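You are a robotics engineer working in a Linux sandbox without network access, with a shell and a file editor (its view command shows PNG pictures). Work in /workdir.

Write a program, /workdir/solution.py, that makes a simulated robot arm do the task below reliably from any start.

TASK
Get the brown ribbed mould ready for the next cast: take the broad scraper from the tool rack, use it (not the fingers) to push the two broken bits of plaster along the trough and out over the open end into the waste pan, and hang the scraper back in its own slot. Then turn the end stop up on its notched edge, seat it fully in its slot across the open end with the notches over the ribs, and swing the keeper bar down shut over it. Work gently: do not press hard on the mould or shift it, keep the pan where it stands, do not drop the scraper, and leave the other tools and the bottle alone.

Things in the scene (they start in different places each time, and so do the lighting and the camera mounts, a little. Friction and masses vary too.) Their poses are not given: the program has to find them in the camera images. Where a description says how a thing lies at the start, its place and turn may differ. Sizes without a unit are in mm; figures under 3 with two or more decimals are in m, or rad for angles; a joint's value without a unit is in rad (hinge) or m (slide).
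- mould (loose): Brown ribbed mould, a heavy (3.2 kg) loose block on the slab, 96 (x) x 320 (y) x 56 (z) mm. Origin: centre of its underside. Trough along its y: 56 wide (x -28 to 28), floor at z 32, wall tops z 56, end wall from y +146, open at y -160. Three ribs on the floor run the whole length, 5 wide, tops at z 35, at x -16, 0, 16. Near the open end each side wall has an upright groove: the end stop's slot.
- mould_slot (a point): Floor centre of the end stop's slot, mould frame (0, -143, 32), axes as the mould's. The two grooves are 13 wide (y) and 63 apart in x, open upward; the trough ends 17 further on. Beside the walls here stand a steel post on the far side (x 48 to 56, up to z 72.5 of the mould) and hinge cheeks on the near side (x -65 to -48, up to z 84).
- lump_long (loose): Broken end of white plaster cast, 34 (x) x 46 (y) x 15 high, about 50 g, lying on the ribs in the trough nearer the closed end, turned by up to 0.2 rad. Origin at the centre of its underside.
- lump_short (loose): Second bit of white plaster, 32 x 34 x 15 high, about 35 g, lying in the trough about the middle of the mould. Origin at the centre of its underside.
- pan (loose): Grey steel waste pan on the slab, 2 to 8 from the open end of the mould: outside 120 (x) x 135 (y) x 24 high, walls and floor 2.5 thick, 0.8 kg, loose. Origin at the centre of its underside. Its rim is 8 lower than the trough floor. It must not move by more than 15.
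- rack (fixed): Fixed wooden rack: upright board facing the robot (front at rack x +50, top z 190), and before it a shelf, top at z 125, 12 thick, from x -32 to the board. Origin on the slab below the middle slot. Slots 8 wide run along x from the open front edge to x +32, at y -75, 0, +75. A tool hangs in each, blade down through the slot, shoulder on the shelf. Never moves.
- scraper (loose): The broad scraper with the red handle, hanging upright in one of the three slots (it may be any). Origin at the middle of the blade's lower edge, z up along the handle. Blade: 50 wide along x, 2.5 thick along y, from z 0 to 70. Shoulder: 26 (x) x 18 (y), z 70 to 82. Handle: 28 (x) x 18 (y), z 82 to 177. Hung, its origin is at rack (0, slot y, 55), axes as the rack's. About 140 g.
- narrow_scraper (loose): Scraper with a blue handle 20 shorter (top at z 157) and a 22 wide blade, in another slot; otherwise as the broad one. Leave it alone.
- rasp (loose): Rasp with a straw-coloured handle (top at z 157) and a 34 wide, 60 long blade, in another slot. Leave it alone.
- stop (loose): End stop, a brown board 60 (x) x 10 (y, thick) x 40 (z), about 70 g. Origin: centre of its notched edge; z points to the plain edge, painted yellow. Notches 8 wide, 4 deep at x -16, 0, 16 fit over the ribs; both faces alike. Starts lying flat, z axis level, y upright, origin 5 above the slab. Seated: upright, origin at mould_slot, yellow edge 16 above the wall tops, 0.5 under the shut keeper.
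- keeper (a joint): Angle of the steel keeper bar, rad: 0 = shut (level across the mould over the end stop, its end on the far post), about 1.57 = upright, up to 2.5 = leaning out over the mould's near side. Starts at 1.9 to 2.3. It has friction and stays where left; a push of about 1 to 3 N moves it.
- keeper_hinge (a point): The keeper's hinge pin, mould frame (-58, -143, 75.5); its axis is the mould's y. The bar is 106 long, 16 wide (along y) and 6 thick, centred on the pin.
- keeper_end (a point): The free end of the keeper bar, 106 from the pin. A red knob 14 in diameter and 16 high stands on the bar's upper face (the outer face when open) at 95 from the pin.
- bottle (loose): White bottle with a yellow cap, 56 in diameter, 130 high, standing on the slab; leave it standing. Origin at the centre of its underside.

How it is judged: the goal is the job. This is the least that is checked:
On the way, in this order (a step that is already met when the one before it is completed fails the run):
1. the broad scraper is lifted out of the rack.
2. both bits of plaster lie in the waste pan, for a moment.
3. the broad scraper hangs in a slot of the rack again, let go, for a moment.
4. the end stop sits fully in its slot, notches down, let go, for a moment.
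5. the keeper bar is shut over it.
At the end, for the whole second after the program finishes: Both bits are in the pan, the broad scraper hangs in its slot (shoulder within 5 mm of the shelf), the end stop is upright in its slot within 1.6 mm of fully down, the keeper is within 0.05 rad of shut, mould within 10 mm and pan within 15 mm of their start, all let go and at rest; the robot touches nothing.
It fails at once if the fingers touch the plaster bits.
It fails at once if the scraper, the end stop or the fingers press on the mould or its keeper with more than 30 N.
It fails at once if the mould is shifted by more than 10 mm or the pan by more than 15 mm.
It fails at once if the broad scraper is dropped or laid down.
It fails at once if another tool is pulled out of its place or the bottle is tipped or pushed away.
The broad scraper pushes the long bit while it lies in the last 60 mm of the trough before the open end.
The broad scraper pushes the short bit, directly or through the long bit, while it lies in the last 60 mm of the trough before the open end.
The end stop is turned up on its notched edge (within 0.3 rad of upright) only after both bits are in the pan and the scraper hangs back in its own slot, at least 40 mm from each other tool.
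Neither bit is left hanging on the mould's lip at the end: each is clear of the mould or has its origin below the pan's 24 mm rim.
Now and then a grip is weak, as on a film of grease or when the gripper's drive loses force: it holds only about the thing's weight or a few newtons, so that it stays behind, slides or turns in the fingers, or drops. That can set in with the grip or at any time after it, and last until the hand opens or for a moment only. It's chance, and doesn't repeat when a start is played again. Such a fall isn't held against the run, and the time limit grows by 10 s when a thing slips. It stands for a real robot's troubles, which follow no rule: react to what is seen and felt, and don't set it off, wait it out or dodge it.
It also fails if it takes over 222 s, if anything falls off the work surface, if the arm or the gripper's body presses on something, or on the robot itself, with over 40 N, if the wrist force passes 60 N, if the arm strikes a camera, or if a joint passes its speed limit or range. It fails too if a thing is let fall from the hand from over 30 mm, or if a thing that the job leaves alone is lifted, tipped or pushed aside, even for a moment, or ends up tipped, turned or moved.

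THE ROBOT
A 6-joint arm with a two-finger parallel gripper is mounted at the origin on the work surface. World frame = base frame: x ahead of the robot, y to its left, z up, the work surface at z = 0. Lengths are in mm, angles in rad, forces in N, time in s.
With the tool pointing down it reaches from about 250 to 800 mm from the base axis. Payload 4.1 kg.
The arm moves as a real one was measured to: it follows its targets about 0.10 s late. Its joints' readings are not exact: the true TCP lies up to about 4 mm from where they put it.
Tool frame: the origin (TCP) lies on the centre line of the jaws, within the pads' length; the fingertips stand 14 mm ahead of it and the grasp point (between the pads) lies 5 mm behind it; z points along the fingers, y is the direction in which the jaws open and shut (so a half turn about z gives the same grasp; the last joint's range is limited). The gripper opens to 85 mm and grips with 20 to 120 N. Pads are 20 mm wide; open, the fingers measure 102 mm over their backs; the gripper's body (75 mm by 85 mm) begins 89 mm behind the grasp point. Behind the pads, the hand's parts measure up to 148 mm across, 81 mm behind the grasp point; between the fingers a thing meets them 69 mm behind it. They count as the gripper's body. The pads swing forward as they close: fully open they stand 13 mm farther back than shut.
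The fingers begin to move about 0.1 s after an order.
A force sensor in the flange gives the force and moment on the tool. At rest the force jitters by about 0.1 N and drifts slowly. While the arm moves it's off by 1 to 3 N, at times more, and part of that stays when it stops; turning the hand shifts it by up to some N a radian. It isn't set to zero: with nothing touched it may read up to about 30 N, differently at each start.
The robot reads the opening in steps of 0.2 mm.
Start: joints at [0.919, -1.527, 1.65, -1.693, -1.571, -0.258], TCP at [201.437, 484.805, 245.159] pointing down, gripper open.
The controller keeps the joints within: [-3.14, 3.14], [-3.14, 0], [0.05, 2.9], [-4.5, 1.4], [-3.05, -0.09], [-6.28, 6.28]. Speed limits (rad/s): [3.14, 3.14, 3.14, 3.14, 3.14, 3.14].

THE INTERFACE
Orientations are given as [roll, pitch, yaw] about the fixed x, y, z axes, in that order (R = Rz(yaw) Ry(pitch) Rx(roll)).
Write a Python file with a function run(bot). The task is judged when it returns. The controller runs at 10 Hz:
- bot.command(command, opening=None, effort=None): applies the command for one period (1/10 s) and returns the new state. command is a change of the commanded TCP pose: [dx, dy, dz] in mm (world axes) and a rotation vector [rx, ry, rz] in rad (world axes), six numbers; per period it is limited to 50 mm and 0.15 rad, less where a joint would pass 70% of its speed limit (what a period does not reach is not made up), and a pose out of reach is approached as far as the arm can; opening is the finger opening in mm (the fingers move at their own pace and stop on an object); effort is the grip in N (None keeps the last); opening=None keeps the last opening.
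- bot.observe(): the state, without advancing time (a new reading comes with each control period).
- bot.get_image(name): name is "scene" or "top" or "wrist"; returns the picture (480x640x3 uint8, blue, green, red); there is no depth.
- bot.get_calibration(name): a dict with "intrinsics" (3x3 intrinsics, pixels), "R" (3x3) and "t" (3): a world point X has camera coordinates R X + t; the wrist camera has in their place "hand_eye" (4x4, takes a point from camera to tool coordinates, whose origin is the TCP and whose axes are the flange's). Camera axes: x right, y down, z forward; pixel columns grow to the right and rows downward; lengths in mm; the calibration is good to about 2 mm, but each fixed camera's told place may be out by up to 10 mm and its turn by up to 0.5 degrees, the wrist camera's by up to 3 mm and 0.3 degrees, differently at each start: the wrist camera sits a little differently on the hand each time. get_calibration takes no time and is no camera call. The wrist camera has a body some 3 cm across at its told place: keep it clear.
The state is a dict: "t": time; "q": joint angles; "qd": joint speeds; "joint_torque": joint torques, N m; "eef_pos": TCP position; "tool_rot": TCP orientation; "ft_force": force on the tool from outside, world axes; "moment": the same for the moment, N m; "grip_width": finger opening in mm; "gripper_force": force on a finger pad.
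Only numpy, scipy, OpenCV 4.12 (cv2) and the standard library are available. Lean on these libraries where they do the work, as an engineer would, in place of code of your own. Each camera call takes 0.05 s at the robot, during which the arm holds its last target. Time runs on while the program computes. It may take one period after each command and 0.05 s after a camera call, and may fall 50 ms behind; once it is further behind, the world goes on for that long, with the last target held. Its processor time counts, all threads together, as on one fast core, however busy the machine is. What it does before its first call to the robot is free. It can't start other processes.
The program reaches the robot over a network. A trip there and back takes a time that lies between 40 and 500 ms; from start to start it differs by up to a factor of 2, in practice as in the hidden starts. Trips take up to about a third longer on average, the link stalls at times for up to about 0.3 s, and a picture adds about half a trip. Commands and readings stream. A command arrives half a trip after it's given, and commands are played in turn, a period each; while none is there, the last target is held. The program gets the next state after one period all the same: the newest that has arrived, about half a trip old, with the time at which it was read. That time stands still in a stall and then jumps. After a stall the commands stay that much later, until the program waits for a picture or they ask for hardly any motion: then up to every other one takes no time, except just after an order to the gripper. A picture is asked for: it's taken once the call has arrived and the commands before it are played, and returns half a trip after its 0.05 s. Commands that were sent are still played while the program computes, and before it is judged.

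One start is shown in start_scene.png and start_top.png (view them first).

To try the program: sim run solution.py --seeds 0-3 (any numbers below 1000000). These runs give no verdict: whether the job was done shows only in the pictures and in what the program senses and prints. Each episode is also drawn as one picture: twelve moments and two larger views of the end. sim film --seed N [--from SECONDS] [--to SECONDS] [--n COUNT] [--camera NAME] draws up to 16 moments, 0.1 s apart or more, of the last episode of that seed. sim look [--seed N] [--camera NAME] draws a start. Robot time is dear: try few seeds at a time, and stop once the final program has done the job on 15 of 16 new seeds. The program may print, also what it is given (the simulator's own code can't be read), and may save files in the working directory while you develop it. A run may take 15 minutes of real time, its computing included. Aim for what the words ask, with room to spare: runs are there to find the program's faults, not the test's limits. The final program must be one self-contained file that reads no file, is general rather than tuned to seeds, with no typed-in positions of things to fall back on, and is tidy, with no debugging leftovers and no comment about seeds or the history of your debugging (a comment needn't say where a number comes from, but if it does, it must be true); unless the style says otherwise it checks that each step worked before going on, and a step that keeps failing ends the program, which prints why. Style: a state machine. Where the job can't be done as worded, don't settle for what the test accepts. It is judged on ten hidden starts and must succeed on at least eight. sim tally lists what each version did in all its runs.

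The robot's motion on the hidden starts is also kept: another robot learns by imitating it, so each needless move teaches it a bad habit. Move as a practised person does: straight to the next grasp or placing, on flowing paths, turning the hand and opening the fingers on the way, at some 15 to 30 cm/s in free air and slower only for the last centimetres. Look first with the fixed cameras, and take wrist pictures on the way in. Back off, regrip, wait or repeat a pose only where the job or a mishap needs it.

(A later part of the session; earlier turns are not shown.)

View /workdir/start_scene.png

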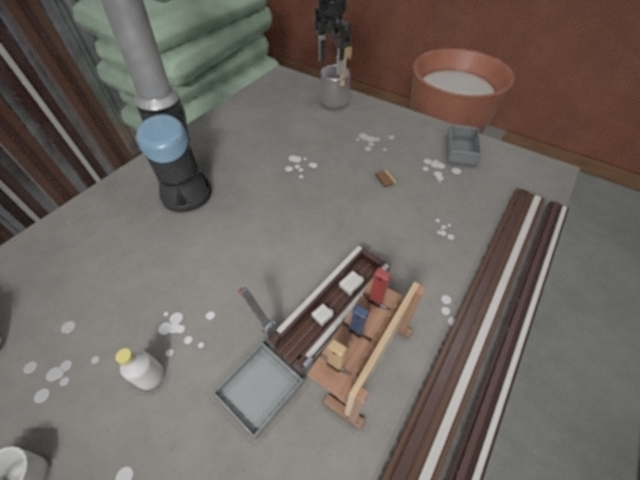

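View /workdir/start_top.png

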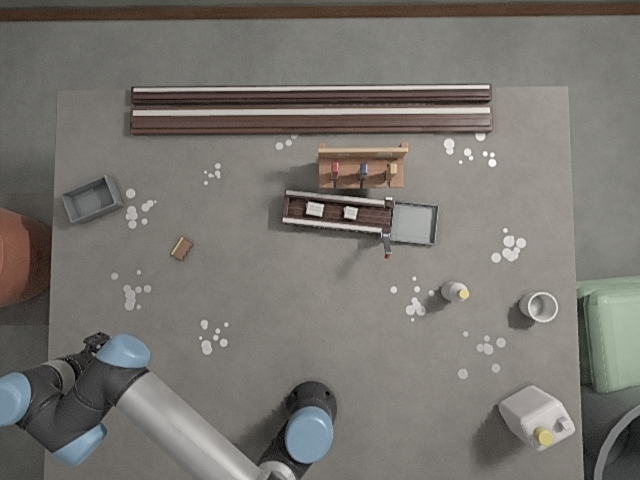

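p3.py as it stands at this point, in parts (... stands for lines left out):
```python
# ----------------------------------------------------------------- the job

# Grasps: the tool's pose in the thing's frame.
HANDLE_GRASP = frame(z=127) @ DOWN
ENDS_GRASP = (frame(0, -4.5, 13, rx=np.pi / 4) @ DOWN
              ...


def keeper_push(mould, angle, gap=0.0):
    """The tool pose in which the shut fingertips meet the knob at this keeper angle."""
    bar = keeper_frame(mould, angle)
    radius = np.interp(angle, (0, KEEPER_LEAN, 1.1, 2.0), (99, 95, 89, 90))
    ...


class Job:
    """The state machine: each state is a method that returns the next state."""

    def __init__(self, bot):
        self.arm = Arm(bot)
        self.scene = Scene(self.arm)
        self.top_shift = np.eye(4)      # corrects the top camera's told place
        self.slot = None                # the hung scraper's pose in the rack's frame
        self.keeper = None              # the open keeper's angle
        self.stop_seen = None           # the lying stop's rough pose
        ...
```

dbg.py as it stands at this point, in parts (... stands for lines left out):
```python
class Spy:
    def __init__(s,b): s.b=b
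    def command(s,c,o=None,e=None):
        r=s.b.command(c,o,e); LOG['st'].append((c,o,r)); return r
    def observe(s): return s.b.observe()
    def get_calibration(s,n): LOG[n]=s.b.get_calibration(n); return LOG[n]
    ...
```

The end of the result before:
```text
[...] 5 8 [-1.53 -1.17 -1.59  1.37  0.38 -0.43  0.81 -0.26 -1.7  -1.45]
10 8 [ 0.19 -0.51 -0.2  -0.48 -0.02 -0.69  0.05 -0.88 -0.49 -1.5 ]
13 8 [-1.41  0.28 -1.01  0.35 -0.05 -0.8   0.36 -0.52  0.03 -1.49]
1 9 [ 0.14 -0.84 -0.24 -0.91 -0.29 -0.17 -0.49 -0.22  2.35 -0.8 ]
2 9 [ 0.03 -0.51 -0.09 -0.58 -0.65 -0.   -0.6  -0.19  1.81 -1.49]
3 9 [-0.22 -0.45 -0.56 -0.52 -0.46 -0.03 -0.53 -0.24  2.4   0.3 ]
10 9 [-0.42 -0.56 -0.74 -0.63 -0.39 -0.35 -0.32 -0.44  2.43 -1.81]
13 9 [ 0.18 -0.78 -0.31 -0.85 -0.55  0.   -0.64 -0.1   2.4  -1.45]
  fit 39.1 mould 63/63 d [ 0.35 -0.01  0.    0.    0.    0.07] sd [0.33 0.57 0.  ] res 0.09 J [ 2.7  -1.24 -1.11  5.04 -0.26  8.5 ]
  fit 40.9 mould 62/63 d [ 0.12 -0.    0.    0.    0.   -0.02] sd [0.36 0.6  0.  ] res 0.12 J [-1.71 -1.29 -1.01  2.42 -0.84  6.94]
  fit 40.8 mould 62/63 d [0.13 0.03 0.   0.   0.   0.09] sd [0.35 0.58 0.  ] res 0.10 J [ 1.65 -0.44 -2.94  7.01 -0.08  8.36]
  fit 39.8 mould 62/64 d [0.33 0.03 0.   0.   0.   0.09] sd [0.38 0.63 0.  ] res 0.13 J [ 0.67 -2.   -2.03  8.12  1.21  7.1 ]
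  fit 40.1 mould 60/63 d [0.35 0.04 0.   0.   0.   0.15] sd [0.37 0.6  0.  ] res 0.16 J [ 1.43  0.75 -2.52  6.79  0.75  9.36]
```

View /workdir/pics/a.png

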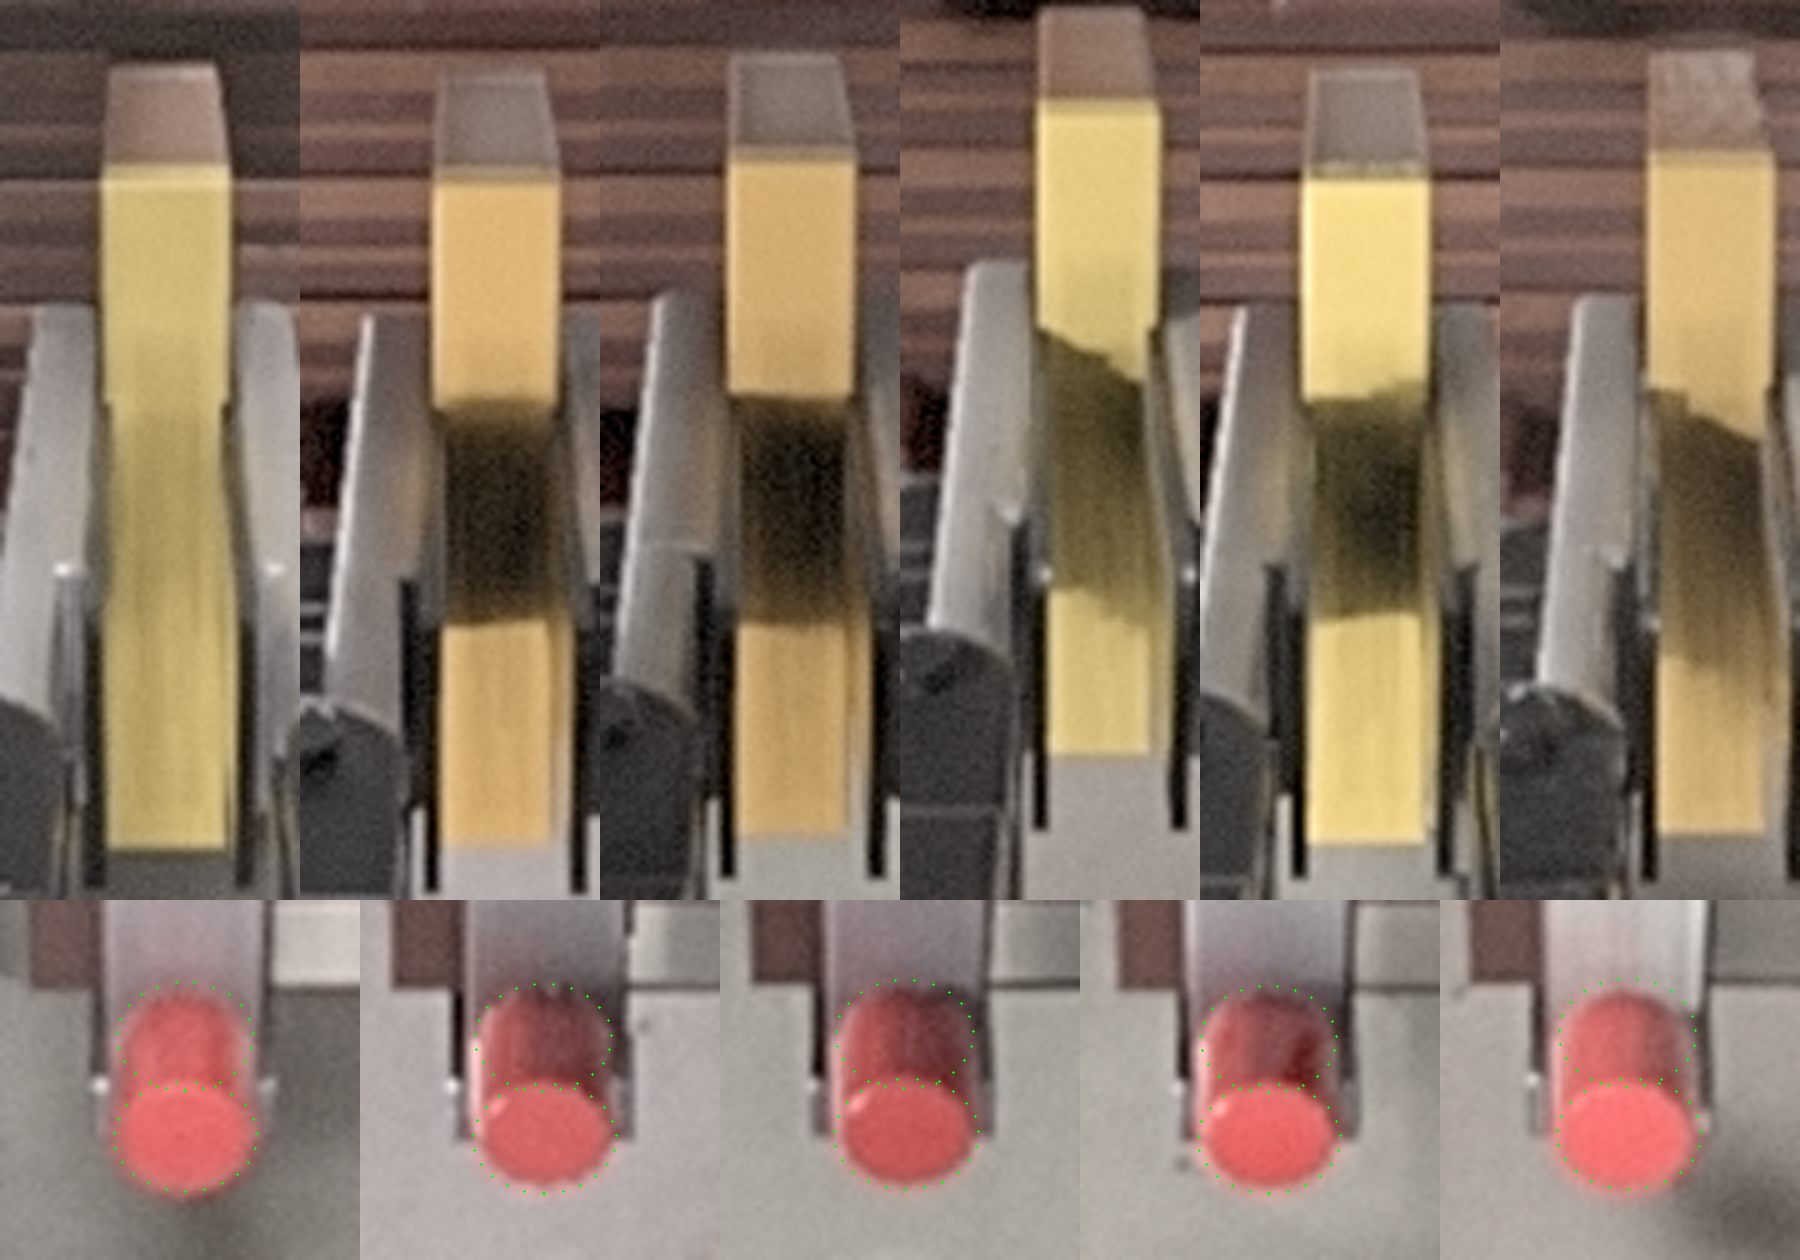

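```bash
cd /workdir; python3 - <<'E'
from ed import *
block('p1.py','    def move(self','    def glide','''    def move(self, *vias, guard=15.0, alarm=None, opening=None):
        """Follow a path and say whether its end was reached.

        If the force changes by more than guard, the arm goes back along the path
        to just before the contact. It brakes when alarm() turns true. The fingers
        take the given opening halfway.
        """
        path = self.plan(vias)
        if path is None:
            raise Failure("a pose is out of the arm's reach")
        rest = self.force
        for i in range(1, len(path)):
            if opening is not None and i == len(path) // 2:
                self.set_fingers(opening)
            self.step(path[i])
            if norm(self.force - rest) > guard:
                #DBG print('GUARD', self.state['t'], self.force - rest)
                felt = norm(path[:i + 1] - self.offsets - self.state["q"], axis=1).argmin()
                self.glide(path[max(felt - 3, 0)])
                return False
            if alarm and alarm():
                ahead = path[min(i + 1, len(path) - 1)]
                for q in np.linspace(path[i], ahead, 4)[2:]:
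                    self.step(q)
                return False
        return True

''')
block('p1.py','    def grip(self','    def release','''    def grip(self, width, effort):
        """Close the fingers; say whether they hold something this wide."""
        self.set_fingers(0.0, effort)
        for _ in range(20):
            self.hold()
            if not self.grip_is_weak() or self.opening < width / 2:
                break
        return not self.grip_is_weak() and abs(self.opening - width) < 3 + width / 15

    def grip_is_weak(self):
        return self.state["gripper_force"] < 10

''')
sub('p1.py','"scraper", "stop")','"scraper", "stop",\n              "keeper")',
'''    def plan(self, vias):
        """Joint angles for each period of a move, or None if it is out of reach."""''','''    def plan(self, vias):
        """Joint angles for each period of a move, or None if it is out of reach."""''',
"need * seen.sum(), 8)","need * seen.sum(), 6)",
'''        self.image, self.q = self.arm.picture("wrist"), self.arm.slack
''','''        self.image = self.arm.picture("wrist")
        self.q = self.arm.slack
''')
sub('p2.py','''HANDLE = ((-14, -9, 82), (14, 9, 177))
''','''HANDLE = ((-14, -8.5, 86), (14, 8.5, 177))      # the part that looks red
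''','''[HANDLE, ((-13, -9, 70), (13, 9, 82)), ((-25''','''[((-14, -9, 70), (14, 9, 177)), ((-25''',
'''(30, 5, 40))],
}''','''(30, 5, 40))],
    "keeper": [((0, -8, -3), (106, 8, 3)), ((88, -7, 3), (102, 7, 19))],
}
PAN = ((-66, -304, 0), (66, -160, 24))          # in the mould's frame, with its play''')
block('p2.py','def stop_top_edges','def slab_plan','''def stop_top_edges():
    """The outline of the stop's yellow edge, seen from above."""
    x, y, z, tint, edges = 30.25, 5.25, 40.2, LIGHT + YELLOW, []
    for s in (-1, 1):
        edges += [Edge((-27, s * y, z), (-15, s * y, z), (0, -s, 0), tint, 4, 0.4),
                  Edge((15, s * y, z), (27, s * y, z), (0, -s, 0), tint, 4, 0.6),
                  Edge((s * x, -3, z), (s * x, 3, z), (-s, 0, 0), tint, 8, 0.35)]
    return edges


def knob_edges():
    """The outer rim of the knob's top."""
    turns = np.linspace(-1.2, 1.2, 9)
    rim = np.c_[95 + 7 * np.cos(turns), 7 * np.sin(turns), np.full(9, 19.0)]
    return [Edge(a, b, (95, 0, 19) - a, RED, 2, 0.5) for a, b in zip(rim, rim[1:])]


''')
block('p2.py','def keeper_angle','    knob =','''def open_keeper_angle(view, mould):
    """The open keeper's rough angle, from its red knob."""
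    angles = np.arange(1.6, 2.55, 0.01)
''')
sub('p2.py','''    if red.max() < 14:
        return None
''','''    if red.max() < 10:
        raise Failure("the keeper's knob is not to be seen")
''')
E
cat > p3.py <<'E'
# ------------------------------------------------------- grasps and routes

# A grasp is the tool's pose in the thing's frame.
HANDLE_GRASP = frame(z=127) @ DOWN
ENDS_GRASP = frame(0, -4.5, 13, rx=np.pi / 4) @ DOWN @ frame(z=-tip_reach(58), rz=np.pi / 2)
FACES_GRASP = frame(z=30) @ DOWN @ frame(rz=np.pi)
KEEPER_LEAN = 0.4           # the hand leans away from the rack as it shuts the keeper


def hand_spheres(opening):
    """Fingers, hand, wrist and camera as rows of (x, y, z, radius) in the tool frame."""
    w, tip = opening / 2, tip_reach(opening)
    spheres = [(77, 0, -174, 24), (0, 0, -125, 46), (0, 0, -175, 46), (0, 0, -235, 50),
               (0, 0, -300, 70)]
    for s in (-1, 1):
        spheres += [(x, s * (w + 4), tip - z, 4) for x in (-8, 8) for z in (3, 18, 33)]
        spheres += [(0, s * (w + 14), tip - 56, 21), (0, s * (40 + w / 4), -88, 24)]
    return np.array(spheres, float)


def distances(points, solids):
    """Each point's signed distance from the nearest (pose, box) solid or the slab."""
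    nearest = points[..., 2]
    for pose, box in solids:
        over = abs(apply(inv(pose), points) - np.mean(box, 0)) - np.ptp(box, axis=0) / 2
        gap = norm(np.maximum(over, 0), axis=-1) + np.minimum(over.max(-1), 0)
        nearest = np.minimum(nearest, gap)
    return nearest


def clearance(poses, opening, solids):
    """The hand's least distance from the solids over a list of tool poses."""
    spheres = hand_spheres(opening)
    centres = np.array([apply(T, spheres[:, :3]) for T in poses])
    return (distances(centres, solids) - spheres[:, 3]).min()


def route(start, goal, opening, solids):
    """Vias for the flattest arc between two poses that keeps the hand clear."""
    wanted = min(25, clearance([start, goal], opening, solids) - 1)
    arcs = [[Via(raised(between(start, goal, share), rise), blend=150), Via(goal)]
            for rise in (0, 45, 90, 140, 200) for share in (0.5, 0.25, 0.75)]
    over = [Via(at_height(start, 330), blend=70), Via(at_height(goal, 330), blend=70), Via(goal)]
    return next((vias for vias in arcs
                 if clearance(trajectory(start, vias), opening, solids) >= wanted), over)


def keeper_push(mould, angle, gap=0.0):
    """The tool pose in which the shut fingertips meet the knob at this keeper angle."""
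    bar = keeper_frame(mould, angle)
    radius = np.interp(angle, (0, KEEPER_LEAN, 1.1, 2.0), (99, 95, 89, 90))
    tip = placed(mould @ frame(ry=-KEEPER_LEAN) @ FACES_GRASP, apply(bar, (radius, 0, 19)))
    shape = [(-10.5, 0, -30), (-10.5, 0, 0), (10.5, 0, 0), (10.5, 0, -30)]
    profile = apply(inv(bar) @ tip, np.linspace(shape[:-1], shape[1:], 60).reshape(-1, 3))
    overlap = 19 - profile[abs(profile[:, 0] - 95) < 7, 2].min()
    return frame(*(overlap + gap) * bar[:3, 2]) @ tip @ frame(z=-tip_reach(0))


# ----------------------------------------------------------------- the job

ROUGHLY_PLACED = (8, 8, 0, 0, 0, 0.04)
SCRAPING_HEIGHT = 39.0      # of the blade's edge: 4 above the ribs
CARRYING_HEIGHT = 135.0     # 10 above the rack's shelf
TRIES = 5


def span(half, step):
    return np.arange(-half, half + step / 2, step)


class Job:
    """The state machine: each state is a method that returns the next state."""

    def __init__(self, bot):
        self.arm = Arm(bot)
        self.scene = Scene(self.arm)
        self.top_shift = None       # corrects the top camera's told place
        self.slot = None            # the hung scraper's pose in the rack's frame
        self.keeper = None          # the keeper's angle
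        self.flat_stop = None       # the lying stop's rough pose
        self.cleared = False        # both bits are in the pan
        self.mishaps = Counter()

    def retry(self, why, state):
        """Go to a state that puts a mishap right, unless that mishap keeps coming."""
        print(f"{self.arm.state['t']:.1f} s: {why}")
        self.mishaps[why] += 1
        if self.mishaps[why] >= TRIES:
            raise Failure(f"{TRIES} times over, {why}")
        return state

    def top_view(self):
        calibration, to_camera = self.arm.bot.get_calibration("top"), np.eye(4)
        to_camera[:3, :3], to_camera[:3, 3] = calibration["R"], calibration["t"]
        shift = np.eye(4) if self.top_shift is None else self.top_shift
        return View(self.arm.picture("top"), np.array(calibration["intrinsics"]),
                    shift @ inv(to_camera))

    def obstacles(self):
        rack, mould = self.scene["rack"], self.scene["mould"]
        tools = [((-14, y - 9, 125), (14, y + 9, 212)) for y in (-75, 0, 75)
                 if y != self.slot[1, 3]]
        groups = [(rack, SHAPES["rack"] + tools), (mould, SHAPES["mould"] + [PAN]),
                  (keeper_frame(mould, self.keeper), SHAPES["keeper"])]
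        if "scraper" in self.scene.base and not self.scene.in_hand["scraper"]:
            groups.append((self.scene["scraper"], SHAPES["scraper"]))
        return [(pose, box) for pose, boxes in groups for box in boxes]

    def travel(self, goal, opening, leave=None):
        """Take the empty hand to goal, by way of the pose leave if there is one."""
        arm = self.arm
        start, vias = (arm.pose, []) if leave is None else (leave, [Via(leave, 200, 20)])
        vias += route(start, goal, max(opening, arm.opening), self.obstacles())
        if not arm.move(*vias, guard=25, opening=opening):
            raise Failure("the hand met something on its way")

    def survey(self):
        """Find everything roughly, and the wrist camera's place from the fingers."""
        scene, top = self.scene, self.top_view()
        mould, rack = find_mould(top), find_rack(top)
        redness = slot_redness(top, rack)
        self.slot = frame(0, max(redness, key=redness.get), 55)
        self.keeper = open_keeper_angle(top, mould)
        self.flat_stop = find_flat_stop(top, np.arange(150, 700, 2.0), span(600, 2.0))
        if self.flat_stop is None:
            return self.retry("the end stop is not to be seen", self.survey)
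        scene.look()
        scene.fit("hand", finger_edges(self.arm.opening))
        scene.put("rack", rack, ROUGHLY_PLACED)
        scene.put("mould", mould, ROUGHLY_PLACED)
        self.expect_hung_scraper()
        return self.approach_scraper

    # The scraper

    def expect_hung_scraper(self):
        self.scene.put("scraper", self.scene["rack"] @ self.slot,
                       (4, 1.5, 0.3, 0.004, 0.004, 0.02), pivot=(0, 0, 70))

    def above_slot(self):
        return self.scene["rack"] @ self.slot @ frame(-6, 0, 212) @ DOWN

    def blade_at(self, y, z, x=0.0):
        """The tool pose that puts the blade's edge at this place of the mould."""
        return self.scene["mould"] @ frame(x, y, z) @ inv(self.scene["scraper"])

    def slip_of(self, name, grasp, edges, depth):
        """Measure how far a held thing has slid and turned; None if it is gone."""
        scene, pivot = self.scene, grasp[:3, 3]
        scene.put(name, inv(grasp), (0.3, 0.2, depth / 3, 0.003, 0.15, 0.003), True, pivot)
        grid = {2: np.arange(-depth, 6, 0.5), 4: span(0.5, 0.02)}
        if self.arm.opening < 5 or not scene.fit(name, edges, grid):
            scene.forget(name)
            return None
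        moved = coords(inv(frame(*pivot)) @ grasp @ scene[name] @ frame(*pivot))
        #DBG print('slip', name, moved * [1, 1, 1, 1e3, 1e3, 1e3])
        return -moved[2], moved[4]

    def scraper_trouble(self):
        """Look at the held scraper; the state that puts it right, if it needs one."""
        self.scene.look()
        eye = apply(HANDLE_GRASP, self.scene.hand_eye[:3, 3])
        slip = self.slip_of("scraper", HANDLE_GRASP, handle_edges(eye), 64)
        if slip is None:
            return self.retry("the scraper is not in the fingers", self.find_scraper)
        slide, turn = slip
        if abs(slide) > 4.5 or abs(turn) > 0.025 or self.arm.grip_is_weak():
            return self.retry("the scraper is slipping", self.return_scraper)
        self.scene.put("scraper", inv(raised(HANDLE_GRASP, slide)), np.zeros(6), True)
        return None

    def approach_scraper(self):
        scene = self.scene
        self.travel(self.above_slot(), 44)
        scene.look()
        if self.top_shift is None:
            rough = scene["rack"]
            scene.forget("scraper")
            grid = {0: span(27, 1.5), 1: span(27, 1.5), 5: span(0.045, 0.015)}
            if not scene.fit("rack", rack_edges(), grid):
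                return self.retry("the rack is not where it seemed", self.approach_scraper)
            self.top_shift = frame(*(scene["rack"] - rough)[:3, 3])
            scene.put("mould", self.top_shift @ scene["mould"], ROUGHLY_PLACED)
            self.flat_stop = self.top_shift @ self.flat_stop
        self.expect_hung_scraper()
        grid = {0: np.arange(-25, 9.0), 1: span(4, 1)}
        if not scene.fit("scraper", handle_edges(scene.eye("scraper")), grid):
            return self.retry("the scraper does not hang in its slot", self.find_scraper)
        return self.approach_stop if self.cleared else self.take_scraper

    def take_scraper(self):
        """Lift the scraper out of its slot and carry it over the trough's closed end."""
        arm, scene = self.arm, self.scene
        grasp = placed(scene["rack"] @ DOWN, (scene["scraper"] @ HANDLE_GRASP)[:3, 3])
        if not arm.move(Via(raised(grasp, 68), 150, 15), Via(grasp, 140), guard=8):
            return self.retry("the fingers met the handle", self.approach_scraper)
        if not arm.grip(18, 25):
            arm.release(44)
            return self.retry("the handle is not gripped", self.approach_scraper)
        scene.put("scraper", inv(HANDLE_GRASP), np.zeros(6), True)
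        lifted = raised(grasp, CARRYING_HEIGHT - 55)
        arrived = arm.move(Via(lifted, 200, 30), Via(lifted @ frame(-68), blend=15),
                           Via(self.blade_at(128, CARRYING_HEIGHT, -6)), alarm=arm.grip_is_weak)
        return self.scraper_trouble() or (
            self.scrape if arrived else self.retry("the grip gave way", self.return_scraper))

    def scrape(self):
        """Push both bits along the trough and over its end in one stroke."""
        arm, scene = self.arm, self.scene
        grid = {0: span(15, 1.5), 1: span(15, 1.5), 5: span(0.05, 0.01)}
        if not scene.fit("mould", mould_edges(), grid if scene.doubt("mould") > 3 else None):
            scene.look()
            return self.retry("the mould is not where it seemed", self.scrape)
        # The short bit leaves briskly, to land clear of the long one.
        if not arm.move(Via(self.blade_at(135, 72), 220, 14),
                        Via(self.blade_at(135, SCRAPING_HEIGHT), 60, 5),
                        Via(self.blade_at(-118, SCRAPING_HEIGHT), 170, 2),
                        Via(self.blade_at(-180, SCRAPING_HEIGHT), 80, 6),
                        Via(self.blade_at(-180, CARRYING_HEIGHT), 220),
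                        guard=7, alarm=arm.grip_is_weak):
            return self.retry("the stroke was broken off", self.leave_trough)
        trouble = self.scraper_trouble()
        scene.fit("mould", mould_edges())
        self.cleared = bits_are_in_pan(scene.view(), scene["mould"], scene.solids(but="mould"))
        if trouble or self.cleared:
            return trouble or self.return_scraper
        return self.retry("plaster is left on the mould", self.leave_trough)

    def leave_trough(self):
        """Go back over the closed end for another stroke."""
        arm = self.arm
        trouble = self.scraper_trouble()
        if trouble == self.return_scraper and self.scene.world("scraper")[2, 3] < 37:
            # It has slid down and stands on the ribs: lifted as it is, it would fall.
            arm.release(24)
            arm.grip(18, 25)
        if trouble:
            return trouble
        start = self.blade_at(128, CARRYING_HEIGHT, -6)
        arm.move(Via(at_height(arm.pose, start[2, 3]), 200), Via(start))
        return self.scraper_trouble() or self.scrape

    def return_scraper(self):
        """Carry the scraper over its slot, coming from the slot's open end."""
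        arm, scene = self.arm, self.scene
        hung, held = scene["rack"] @ self.slot, inv(scene["scraper"])
        over = at_height(hung, CARRYING_HEIGHT)
        x, y, z = (inv(hung) @ arm.pose @ scene["scraper"])[:3, 3]
        if x > -68 and abs(y) < 6:
            return self.hang_scraper
        vias = [Via(over @ frame(-68) @ held, blend=30), Via(over @ held)]
        if z + 55 < CARRYING_HEIGHT - 6:
            vias.insert(0, Via(raised(arm.pose, CARRYING_HEIGHT - 55 - z), 200, 10))
        if not arm.move(*vias):
            return self.scraper_trouble() or self.retry("the way to the rack is blocked",
                                                        self.return_scraper)
        if self.scraper_trouble() == self.find_scraper:
            return self.find_scraper
        scene.fit("rack", rack_edges())
        return self.hang_scraper

    def hang_scraper(self):
        arm, scene = self.arm, self.scene
        hung = scene["rack"] @ self.slot @ inv(scene["scraper"])
        height = max(arm.pose[2, 3] - hung[2, 3], 12)
        if not arm.move(Via(raised(hung, height), 100, 6), Via(raised(hung, 11), 140, 3),
                        Via(raised(hung, 2.3), 30), guard=6):
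            return self.scraper_trouble() or self.retry("the blade missed its slot",
                                                        self.return_scraper)
        arm.release(44)
        self.expect_hung_scraper()
        return self.leave_rack

    def leave_rack(self):
        clear = at_height(self.arm.pose, self.above_slot()[2, 3])
        if self.cleared:
            return partial(self.approach_stop, clear)
        self.arm.move(Via(clear, 200, 15), Via(self.above_slot()))
        return self.approach_scraper

    def find_scraper(self):
        return self.search("scraper")

    def search(self, name):
        arm = self.arm
        self.scene.forget(name)
        for y in (-50, 100):
            self.travel(frame(y=y) @ at_height(arm.pose, 270), 85); self.scene.look(); self.scene.fit('mould', mould_edges())
        arm.picture('scene')

    # The end stop

    def approach_stop(self, leave=None):
        """Come in, leaning over its yellow edge, to where the stop lies flat."""
        scene = self.scene
        self.travel(raised(self.flat_stop @ ENDS_GRASP, 25) @ frame(z=-30), 76, leave)
        if leave is not None and "stop" not in scene.base:
            redness = slot_redness(self.top_view(), scene["rack"])
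            if redness[self.slot[1, 3]] < 28:
                return self.retry("the scraper is not seen in its slot", self.approach_scraper)
        scene.look()
        x, y, _ = apply(self.flat_stop, (0, 0, 20))
        rough = find_flat_stop(scene.view(), x + span(90, 1.0), y + span(90, 1.0))
        if rough is None:
            return self.retry("the stop does not lie where it did", self.find_stop)
        scene.put("stop", rough, (4, 0, 4, 0, 0.06, 0), pivot=(0, 0, 20))
        grid = {0: span(5, 0.5), 2: span(5, 0.5), 4: span(0.1, 0.02)}
        if not scene.fit("stop", stop_face_edges(scene.eye("stop")), grid):
            return self.retry("the stop does not lie flat", self.find_stop)
        moved = coords(inv(self.flat_stop) @ scene["stop"])
        self.flat_stop = scene["stop"]
        if norm(moved[:3]) > 30 or norm(moved[3:]) > 0.4:
            return self.retry("the stop has moved",
                              self.approach_stop if self.can_turn(rough) else self.find_stop)
        return self.turn_stop

    def can_turn(self, flat):
        """Whether the leaning hand has room to take a stop that lies like this."""
        grasp = raised(flat @ ENDS_GRASP, 8)
        outward = flat[:2, 3] / norm(flat[:2, 3])
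        return (flat[1, 2] > 0.3 and flat[:2, 2] @ outward > -0.3
                and clearance([grasp], 76, self.obstacles()) > 6
                and inverse(grasp, self.arm.target) is not None)

    def free_place(self, near, lie, tool_poses):
        """The nearest pose on the slab, lying as given, with room for these tool poses."""
        solids = self.obstacles()
        offsets = np.dstack(np.meshgrid(span(400, 25), span(400, 25))).reshape(-1, 2)
        for offset in sorted(offsets, key=norm):
            x, y = near[:2] + offset
            if x < 330 or y < 0 or np.hypot(x, y) > 730:
                continue
            place = placed(self.scene["mould"], (x, y, 0)) @ lie
            if clearance([raised(place @ T, 12) for T in tool_poses], 85, solids) > 10:
                return place
        raise Failure("there is no free place for the end stop")

    def turn_stop(self):
        """Take the stop by its ends and stand it on the slab on its notched edge."""
        arm, scene = self.arm, self.scene
        grasp = scene["stop"] @ ENDS_GRASP
        place = self.free_place(apply(scene["stop"], (0, 0, 12)), np.eye(4),
                                [ENDS_GRASP, FACES_GRASP])
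        standing = place @ ENDS_GRASP
        if not arm.move(Via(raised(grasp, 14), 150, 8), Via(grasp, 40), guard=6):
            return self.retry("the fingers met the lying stop", self.approach_stop)
        if not arm.grip(60, 20):
            arm.release(76)
            return self.retry("the stop's ends are not gripped", self.approach_stop)
        arm.move(Via(raised(grasp, 19), 150, 14), Via(raised(standing, 16), blend=12),
                 Via(raised(standing, 3), 60, 2), Via(raised(standing, 0.5), 12),
                 alarm=lambda: arm.opening < 50)
        if arm.opening < 50:
            arm.release(76)
            return self.retry("the stop slipped out as it was turned", self.approach_stop)
        arm.release(76)
        scene.put("stop", place, (3, 4, 0, 0, 0, 0.06))
        return partial(self.take_stop, raised(arm.pose @ frame(z=-30), 35))

    def take_stop(self, leave=None):
        """Take the standing stop by its faces, which leaves its ends free for the grooves."""
        arm, scene = self.arm, self.scene
        self.travel(raised(scene["stop"] @ FACES_GRASP, 45), 30, leave)
        scene.look()
        grid = {0: span(8, 0.5), 1: span(12, 0.5), 5: span(0.15, 0.03)}
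        if not scene.fit("stop", stop_top_edges(), grid, need=0.78):
            return self.retry("the stop does not stand", self.find_stop)
        grasp = scene["stop"] @ FACES_GRASP
        if not arm.move(Via(raised(grasp, 28), 120, 8), Via(grasp, 90), guard=6):
            return self.retry("the fingers met the standing stop", self.take_stop)
        if not arm.grip(10, 20):
            arm.release(30)
            return self.retry("the stop's faces are not gripped", self.take_stop)
        slot = scene["mould"] @ SLOT
        vias = [Via(at_height(grasp, 120), blend=45), Via(slot @ frame(0, 14, 50) @ FACES_GRASP)]
        x, y, _ = (inv(slot) @ grasp)[:3, 3]
        if y > 350 and x > -50:
            vias.insert(1, Via(slot @ frame(-35, 290, 58) @ FACES_GRASP, blend=100))
        elif x < -y / 2 - 20:
            vias.insert(1, Via(slot @ frame(-30, 100, 58) @ FACES_GRASP, blend=50))
        return partial(self.seat_stop, arm.move(*vias, alarm=arm.grip_is_weak))

    def seat_stop(self, arrived):
        """Sight the held stop against the mould and lower it down the grooves."""
        arm, scene = self.arm, self.scene
        scene.look()
        slip = self.slip_of("stop", FACES_GRASP, stop_top_edges(), 22)
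        if slip is None and arm.opening < 5:
            return self.retry("the stop fell from the fingers", self.find_stop)
        if slip is None or not arrived or slip[0] > 12 or abs(slip[1]) > 0.07:
            return self.retry("the stop is slipping", self.put_stop_down)
        if slip[0] < 2.5:
            scene.put("stop", inv(raised(FACES_GRASP, slip[0] / 2)), np.zeros(6), True)
        if not scene.fit("mould", mould_edges()):
            return self.retry("the slot is not to be seen", partial(self.seat_stop, True))
        seated = scene["mould"] @ SLOT @ inv(scene["stop"])
        #DBG if FAULT.pop('miss', 0): seated = frame(y=5) @ seated
        # The grooves' mouth is 24 above the seat.
        if not arm.move(Via(raised(seated, 34), 120, 7), Via(raised(seated, 25), 40, 0.5),
                        Via(raised(seated, 22.6), 2.4, 0.5), Via(raised(seated, 4), 35, 1),
                        Via(raised(seated, 1.5), 10), guard=4):
            if arm.pose[2, 3] - seated[2, 3] > 12:
                arm.move(Via(raised(seated, 50), 100))
                return self.retry("the stop missed its grooves", partial(self.seat_stop, True))
        arm.release(24)
        arm.move(Via(raised(seated, 55), 200))
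        return self.check_stop

    def check_stop(self):
        scene = self.scene
        scene.look()
        seat = scene["mould"] @ SLOT
        scene.put("stop", seat, (1, 1, 2, 0.02, 0.005, 0.02))
        scene.fit("mould", mould_edges())
        if scene.fit("stop", stop_top_edges(), need=0.78) and scene["stop"][2, 3] < 34.5:
            return self.shut_keeper
        return self.retry("the stop is not seated", self.find_stop)

    def put_stop_down(self):
        """Stand a slipping stop on the slab, to grip it afresh."""
        arm, scene = self.arm, self.scene
        held = inv(scene["stop"]) if "stop" in scene.base else raised(FACES_GRASP, 20)
        place = self.free_place(arm.pose[:3, 3], np.eye(4), [FACES_GRASP, ENDS_GRASP])
        standing = place @ held
        arm.move(Via(at_height(standing, max(arm.pose[2, 3], standing[2, 3] + 10)), blend=10),
                 Via(raised(standing, 8), 150, 2), Via(raised(standing, 2), 15))
        arm.release(30)
        scene.put("stop", place, (3, 4, 0, 0, 0, 0.06))
        return self.take_stop

    def find_stop(self):
        return self.search("stop")

    # The keeper

    def shut_keeper(self):
        """Reach over the open keeper and push its knob round with the shut fingertips."""
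        arm, scene = self.arm, self.scene
        mould, angle = scene["mould"], self.keeper
        behind = keeper_push(mould, angle + 0.08, 10)
        vias = [Via(behind, 200, 12)]
        if angle > 1:
            rising = placed(between(arm.pose, behind, 0.4), apply(mould @ SLOT, (-25, 0, 183)))
            vias = [Via(rising, blend=45), Via(at_height(behind, 215), blend=25)] + vias
        vias += [Via(keeper_push(mould, a), 70 if a > angle - 0.2 else 150)
                 for a in np.linspace(max(angle, 0.16), 0.15, 16)]
        vias += [Via(keeper_push(mould, 0.04), 40), Via(keeper_push(mould, 0.008), 8)]
        arm.set_fingers(0, 20)
        arm.move(*vias, guard=10)
        arm.hold()
        x, _, z = apply(inv(mould @ HINGE) @ arm.pose, (0, 0, tip_reach(0)))
        reached = max(np.arctan2(z, x) - np.arctan2(23, 99), 0)
        arm.move(Via(arm.pose @ frame(z=-50), 200))
        scene.look()
        scene.fit("mould", mould_edges())
        scene.put("keeper", keeper_frame(scene["mould"], reached), (0.3, 0.5, 0, 0, 0.2, 0))
        if not scene.fit("keeper", knob_edges(), {4: span(0.3, 0.005)}):
            return self.retry("the keeper did not follow the fingers", self.shut_keeper)
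        self.keeper = -coords(inv(scene["mould"]) @ scene["keeper"])[4]
        #DBG print('keeper', self.keeper)
        if self.keeper > 0.035:
            return self.retry("the keeper is not shut", self.shut_keeper)
        return None


def run(bot):
    state = Job(bot).survey
    try:
        while state:
            state = state()
    except Failure as why:
        print(f"Stopped: {why}.")
    else:
        print("Done: the mould is ready for the next cast.")
E
python3 - <<'E'
from ed import *
sub('p1.py','from collections import namedtuple','from collections import Counter, namedtuple\nfrom functools import partial','    def tool(self):','''    def doubt(self, name):
        """The standard deviation of a thing's place along its x."""
        return np.sqrt(np.diag(self.P)[self.index[name][0]])

    def tool(self):''')
sub('p2.py','def keeper_frame','''def bits_are_in_pan(view, mould, solids):
    """Whether the trough shows no plaster, and the pan more than one bit's worth."""
    def light(z, xs, ys):
        X, Y = np.meshgrid(xs, ys)
        points = apply(mould, np.dstack([X, Y, np.full(X.shape, z)]))
        seen = view.sees(points.reshape(-1, 3), solids).reshape(X.shape)
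        return view.sample(view.project(points)), seen

    def area(mask):
        return cv2.morphologyEx(np.uint8(mask), cv2.MORPH_OPEN, np.ones((4, 7))).sum()

    strip, seen = light(56, (-41, 41), np.arange(-125, 0))
    white = np.median(strip[seen], 0)
    trough, seen = light(42, np.arange(-26, 27), np.arange(-158, 140))
    left = area(seen & (trough / white @ LIGHT > 0.68))
    pan, seen = light(15, np.arange(-58, 59), np.arange(-295, -165))
    floor = np.median(pan[seen], 0)
    caught = area(seen & (pan / floor @ (LIGHT + 2 * WARM) > 1.14))
    #DBG print('bits', left, caught)
    return left < 60 and caught > 1400


def keeper_frame''')
sub('dbg.py','''        r=s.b.command(c,o,e);''','''        if o==0 and e: s.n+=1; s.k=0
        s.k+=1; f=FAULT.get('at')
        if f and s.n==f[0]:
            if s.k==f[1]: o=s.b.observe()['grip_width']+f[3]; print('INJECT',s.b.observe()['t'])
            if s.k==f[1]+f[2]: o=0
        r=s.b.command(c,o,e);''','s.b=b','s.b=b; s.n=0; s.k=0','LOG={',"FAULT=eval(open('fault.txt').read())\nLOG={")
E
cat > f.sh <<'E'
echo "${2:-{\}}" > fault.txt; sh go.sh $1 | grep -v -E "^ +(mould|rack|keeper red|stop \[|printed|fit .* (hand|rack|mould|scraper|keeper))|^[0-9]+ run" | cut -c1-170; echo '{}' > fault.txt
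E
sh f.sh 3 "{'miss':1}"; sh f.sh 4 "{'at':(1,16,5,5)}"; sh f.sh 7 "{'at':(1,46,9,8)}";  sh f.sh 8 "{'at':(1,72,5,5)}"; sh f.sh 9 "{'at':(3,22,4,5)}"; sh f.sh 11 "{'at':(3,28,4,5)}"; python3 ov.py 4:-2,-1 7:-2,-1 8:-2,-1 9:-3,-2 11:-3,-2 3:4,-1
```

View /workdir/pics/a.png

```text
seed 3: ran (41.24 s, 0.19 s of it while the program computed)
  peaks (forces smoothed over 0.04 s; joint_speed as a share of its limit): {'wrist_N': 6.59, 'joint_speed': 0.59}
    slip scraper [-0.06 -0.25  0.73  2.61  3.47 -0.41]
    slip scraper [ 0.01 -0.19  1.2   2.75 10.24  0.35]
    bits 0 2467
    slip scraper [-0.05 -0.15  0.58  1.47 -0.28  0.55]
      fit 18.4 stop 40/46 d [ 0.16  0.   -1.19  0.   -0.16  0.  ] sd [0.93 0.   0.53] res 0.18 J 
      fit 24.6 stop 32/32 d [-1.28 -1.32  0.    0.    0.   -0.25] sd [0.71 0.72 0.  ] res 0.29 J 
      fit 28.9 stop 29/29 d [ 0.15 -0.07 -1.34  0.12  1.71 -0.34] sd [0.29 0.1  0.58] res 0.16 J 
    slip stop [ 0.15 -0.07 -1.34  0.12  1.71 -0.34]
    GUARD 30.3583 [-0.73  0.02  5.11]
    31.0 s: the stop missed its grooves
      fit 31.3 stop 28/29 d [ 0.16 -0.06 -1.37  0.1   1.35 -0.43] sd [0.29 0.1  0.58] res 0.17 J 
    slip stop [ 0.16 -0.06 -1.37  0.1   1.35 -0.43]
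      fit 35.0 stop 32/32 d [-0.55  0.35  0.37 -5.81 -1.1  -1.1 ] sd [0.52 0.74 0.73] res 0.04 J 
    keeper -0.01790588287114457
    Done: the mould is ready for the next cast.
seed 4: ran (10.68 s, 0.15 s of it while the program computed)
  peaks (forces smoothed over 0.04 s; joint_speed as a share of its limit): {'wrist_N': 2.32, 'joint_speed': 0.27}
    INJECT 6.1333
    7.2 s: the scraper is not in the fingers
    Done: the mould is ready for the next cast.
seed 7: ran (14.35 s, 0.19 s of it while the program computed)
  peaks (forces smoothed over 0.04 s; joint_speed as a share of its limit): {'wrist_N': 3.47, 'joint_speed': 0.24}
    slip scraper [-0.12 -0.04 -0.11  1.37 15.66  0.66]
    INJECT 9.45
    9.9 s: the stroke was broken off
    10.3 s: the scraper is not in the fingers
    Done: the mould is ready for the next cast.
seed 8: ran (17.92 s, 0.29 s of it while the program computed)
  peaks (forces smoothed over 0.04 s; joint_speed as a share of its limit): {'wrist_N': 2.54, 'joint_speed': 0.21}
    slip scraper [-0.24 -0.09  0.14  0.83 15.47 -0.17]
    slip scraper [-0.19 -0.09  0.09  1.54 15.08  0.3 ]
    bits 0 2398
    INJECT 12.8917
    14.2 s: the scraper is not in the fingers
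    Done: the mould is ready for the next cast.
seed 9: ran (44.66 s, 0.28 s of it while the program computed)
  peaks (forces smoothed over 0.04 s; joint_speed as a share of its limit): {'wrist_N': 10.0, 'joint_speed': 0.54}
    slip scraper [  -0.01   -0.13  -17.15    1.38 -194.12    0.07]
    6.4 s: the scraper is slipping
    slip scraper [ 0.1  -0.34  0.47  2.06 10.84 -0.08]
    slip scraper [ 0.12 -0.35  0.46  0.86  8.88 -0.14]
    bits 0 2654
    slip scraper [ 0.06 -0.27  0.27  0.85  4.25  0.08]
      fit 24.0 stop 45/46 d [-0.05  0.   -1.13  0.   -8.25  0.  ] sd [0.62 0.   0.77] res 0.17 J 
    INJECT 26.9667
      fit 30.2 stop 32/32 d [ -1.26  -5.03   0.     0.     0.   -72.81] sd [0.68 0.68 0.  ] res 0.47 J 
      fit 34.3 stop 27/29 d [  0.07   0.18  -1.87  -0.38 -40.25  -2.88] sd [0.29 0.11 0.58] res 0.05 J 
    slip stop [  0.07   0.18  -1.87  -0.38 -40.25  -2.88]
      fit 38.3 stop 32/32 d [ 0.1  -0.31  0.39  4.2  -0.57 -7.23] sd [0.51 0.73 0.73] res 0.06 J 
    keeper -0.020351310916439744
    Done: the mould is ready for the next cast.
seed 11: ran (36.27 s, 0.28 s of it while the program computed)
  peaks (forces smoothed over 0.04 s; joint_speed as a share of its limit): {'wrist_N': 54.53, 'joint_speed': 0.55}
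    slip scraper [  0.11  -0.6   -3.99   4.19 -10.89   0.09]
    slip scraper [-0.01 -0.55 -3.73  2.08 11.51 -0.21]
    bits 0 2562
    slip scraper [  0.15  -0.52  -7.68   2.77 -41.98   0.24]
    13.4 s: the scraper is slipping
      fit 18.0 stop 45/46 d [ 0.11  0.   -1.81  0.   -7.    0.  ] sd [0.62 0.   0.9 ] res 0.25 J 
      fit 24.2 stop 32/32 d [  0.14  -3.23   0.     0.     0.   -18.07] sd [0.74 0.76 0.  ] res 0.52 J 
    INJECT 27.625
      fit 27.9 stop 28/32 d [ 0.04  0.28 -2.1  -0.69  3.68 -2.19] sd [0.29 0.11 0.59] res 0.08 J 
    slip stop [ 0.04  0.28 -2.1  -0.69  3.68 -2.19]
    GUARD 28.5083 [-12.5   -0.18  35.35]
    GUARD 28.8083 [  4.36   2.71 -24.36]
    28.9 s: the stop missed its grooves
      fit 29.2 stop 9/26 d [   0.07    0.01  -10.61   -0.05 -233.37   -0.04] sd [0.3  0.14 0.92] res 1.00 J 
    29.2 s: the stop is slipping
      fit 32.2 stop 10/32 d [ -2.03   7.9    0.     0.     0.   139.45] sd [0.63 0.9  0.  ] res 0.24 J 
    32.2 s: the stop does not stand
    Done: the mould is ready for the next cast.
```

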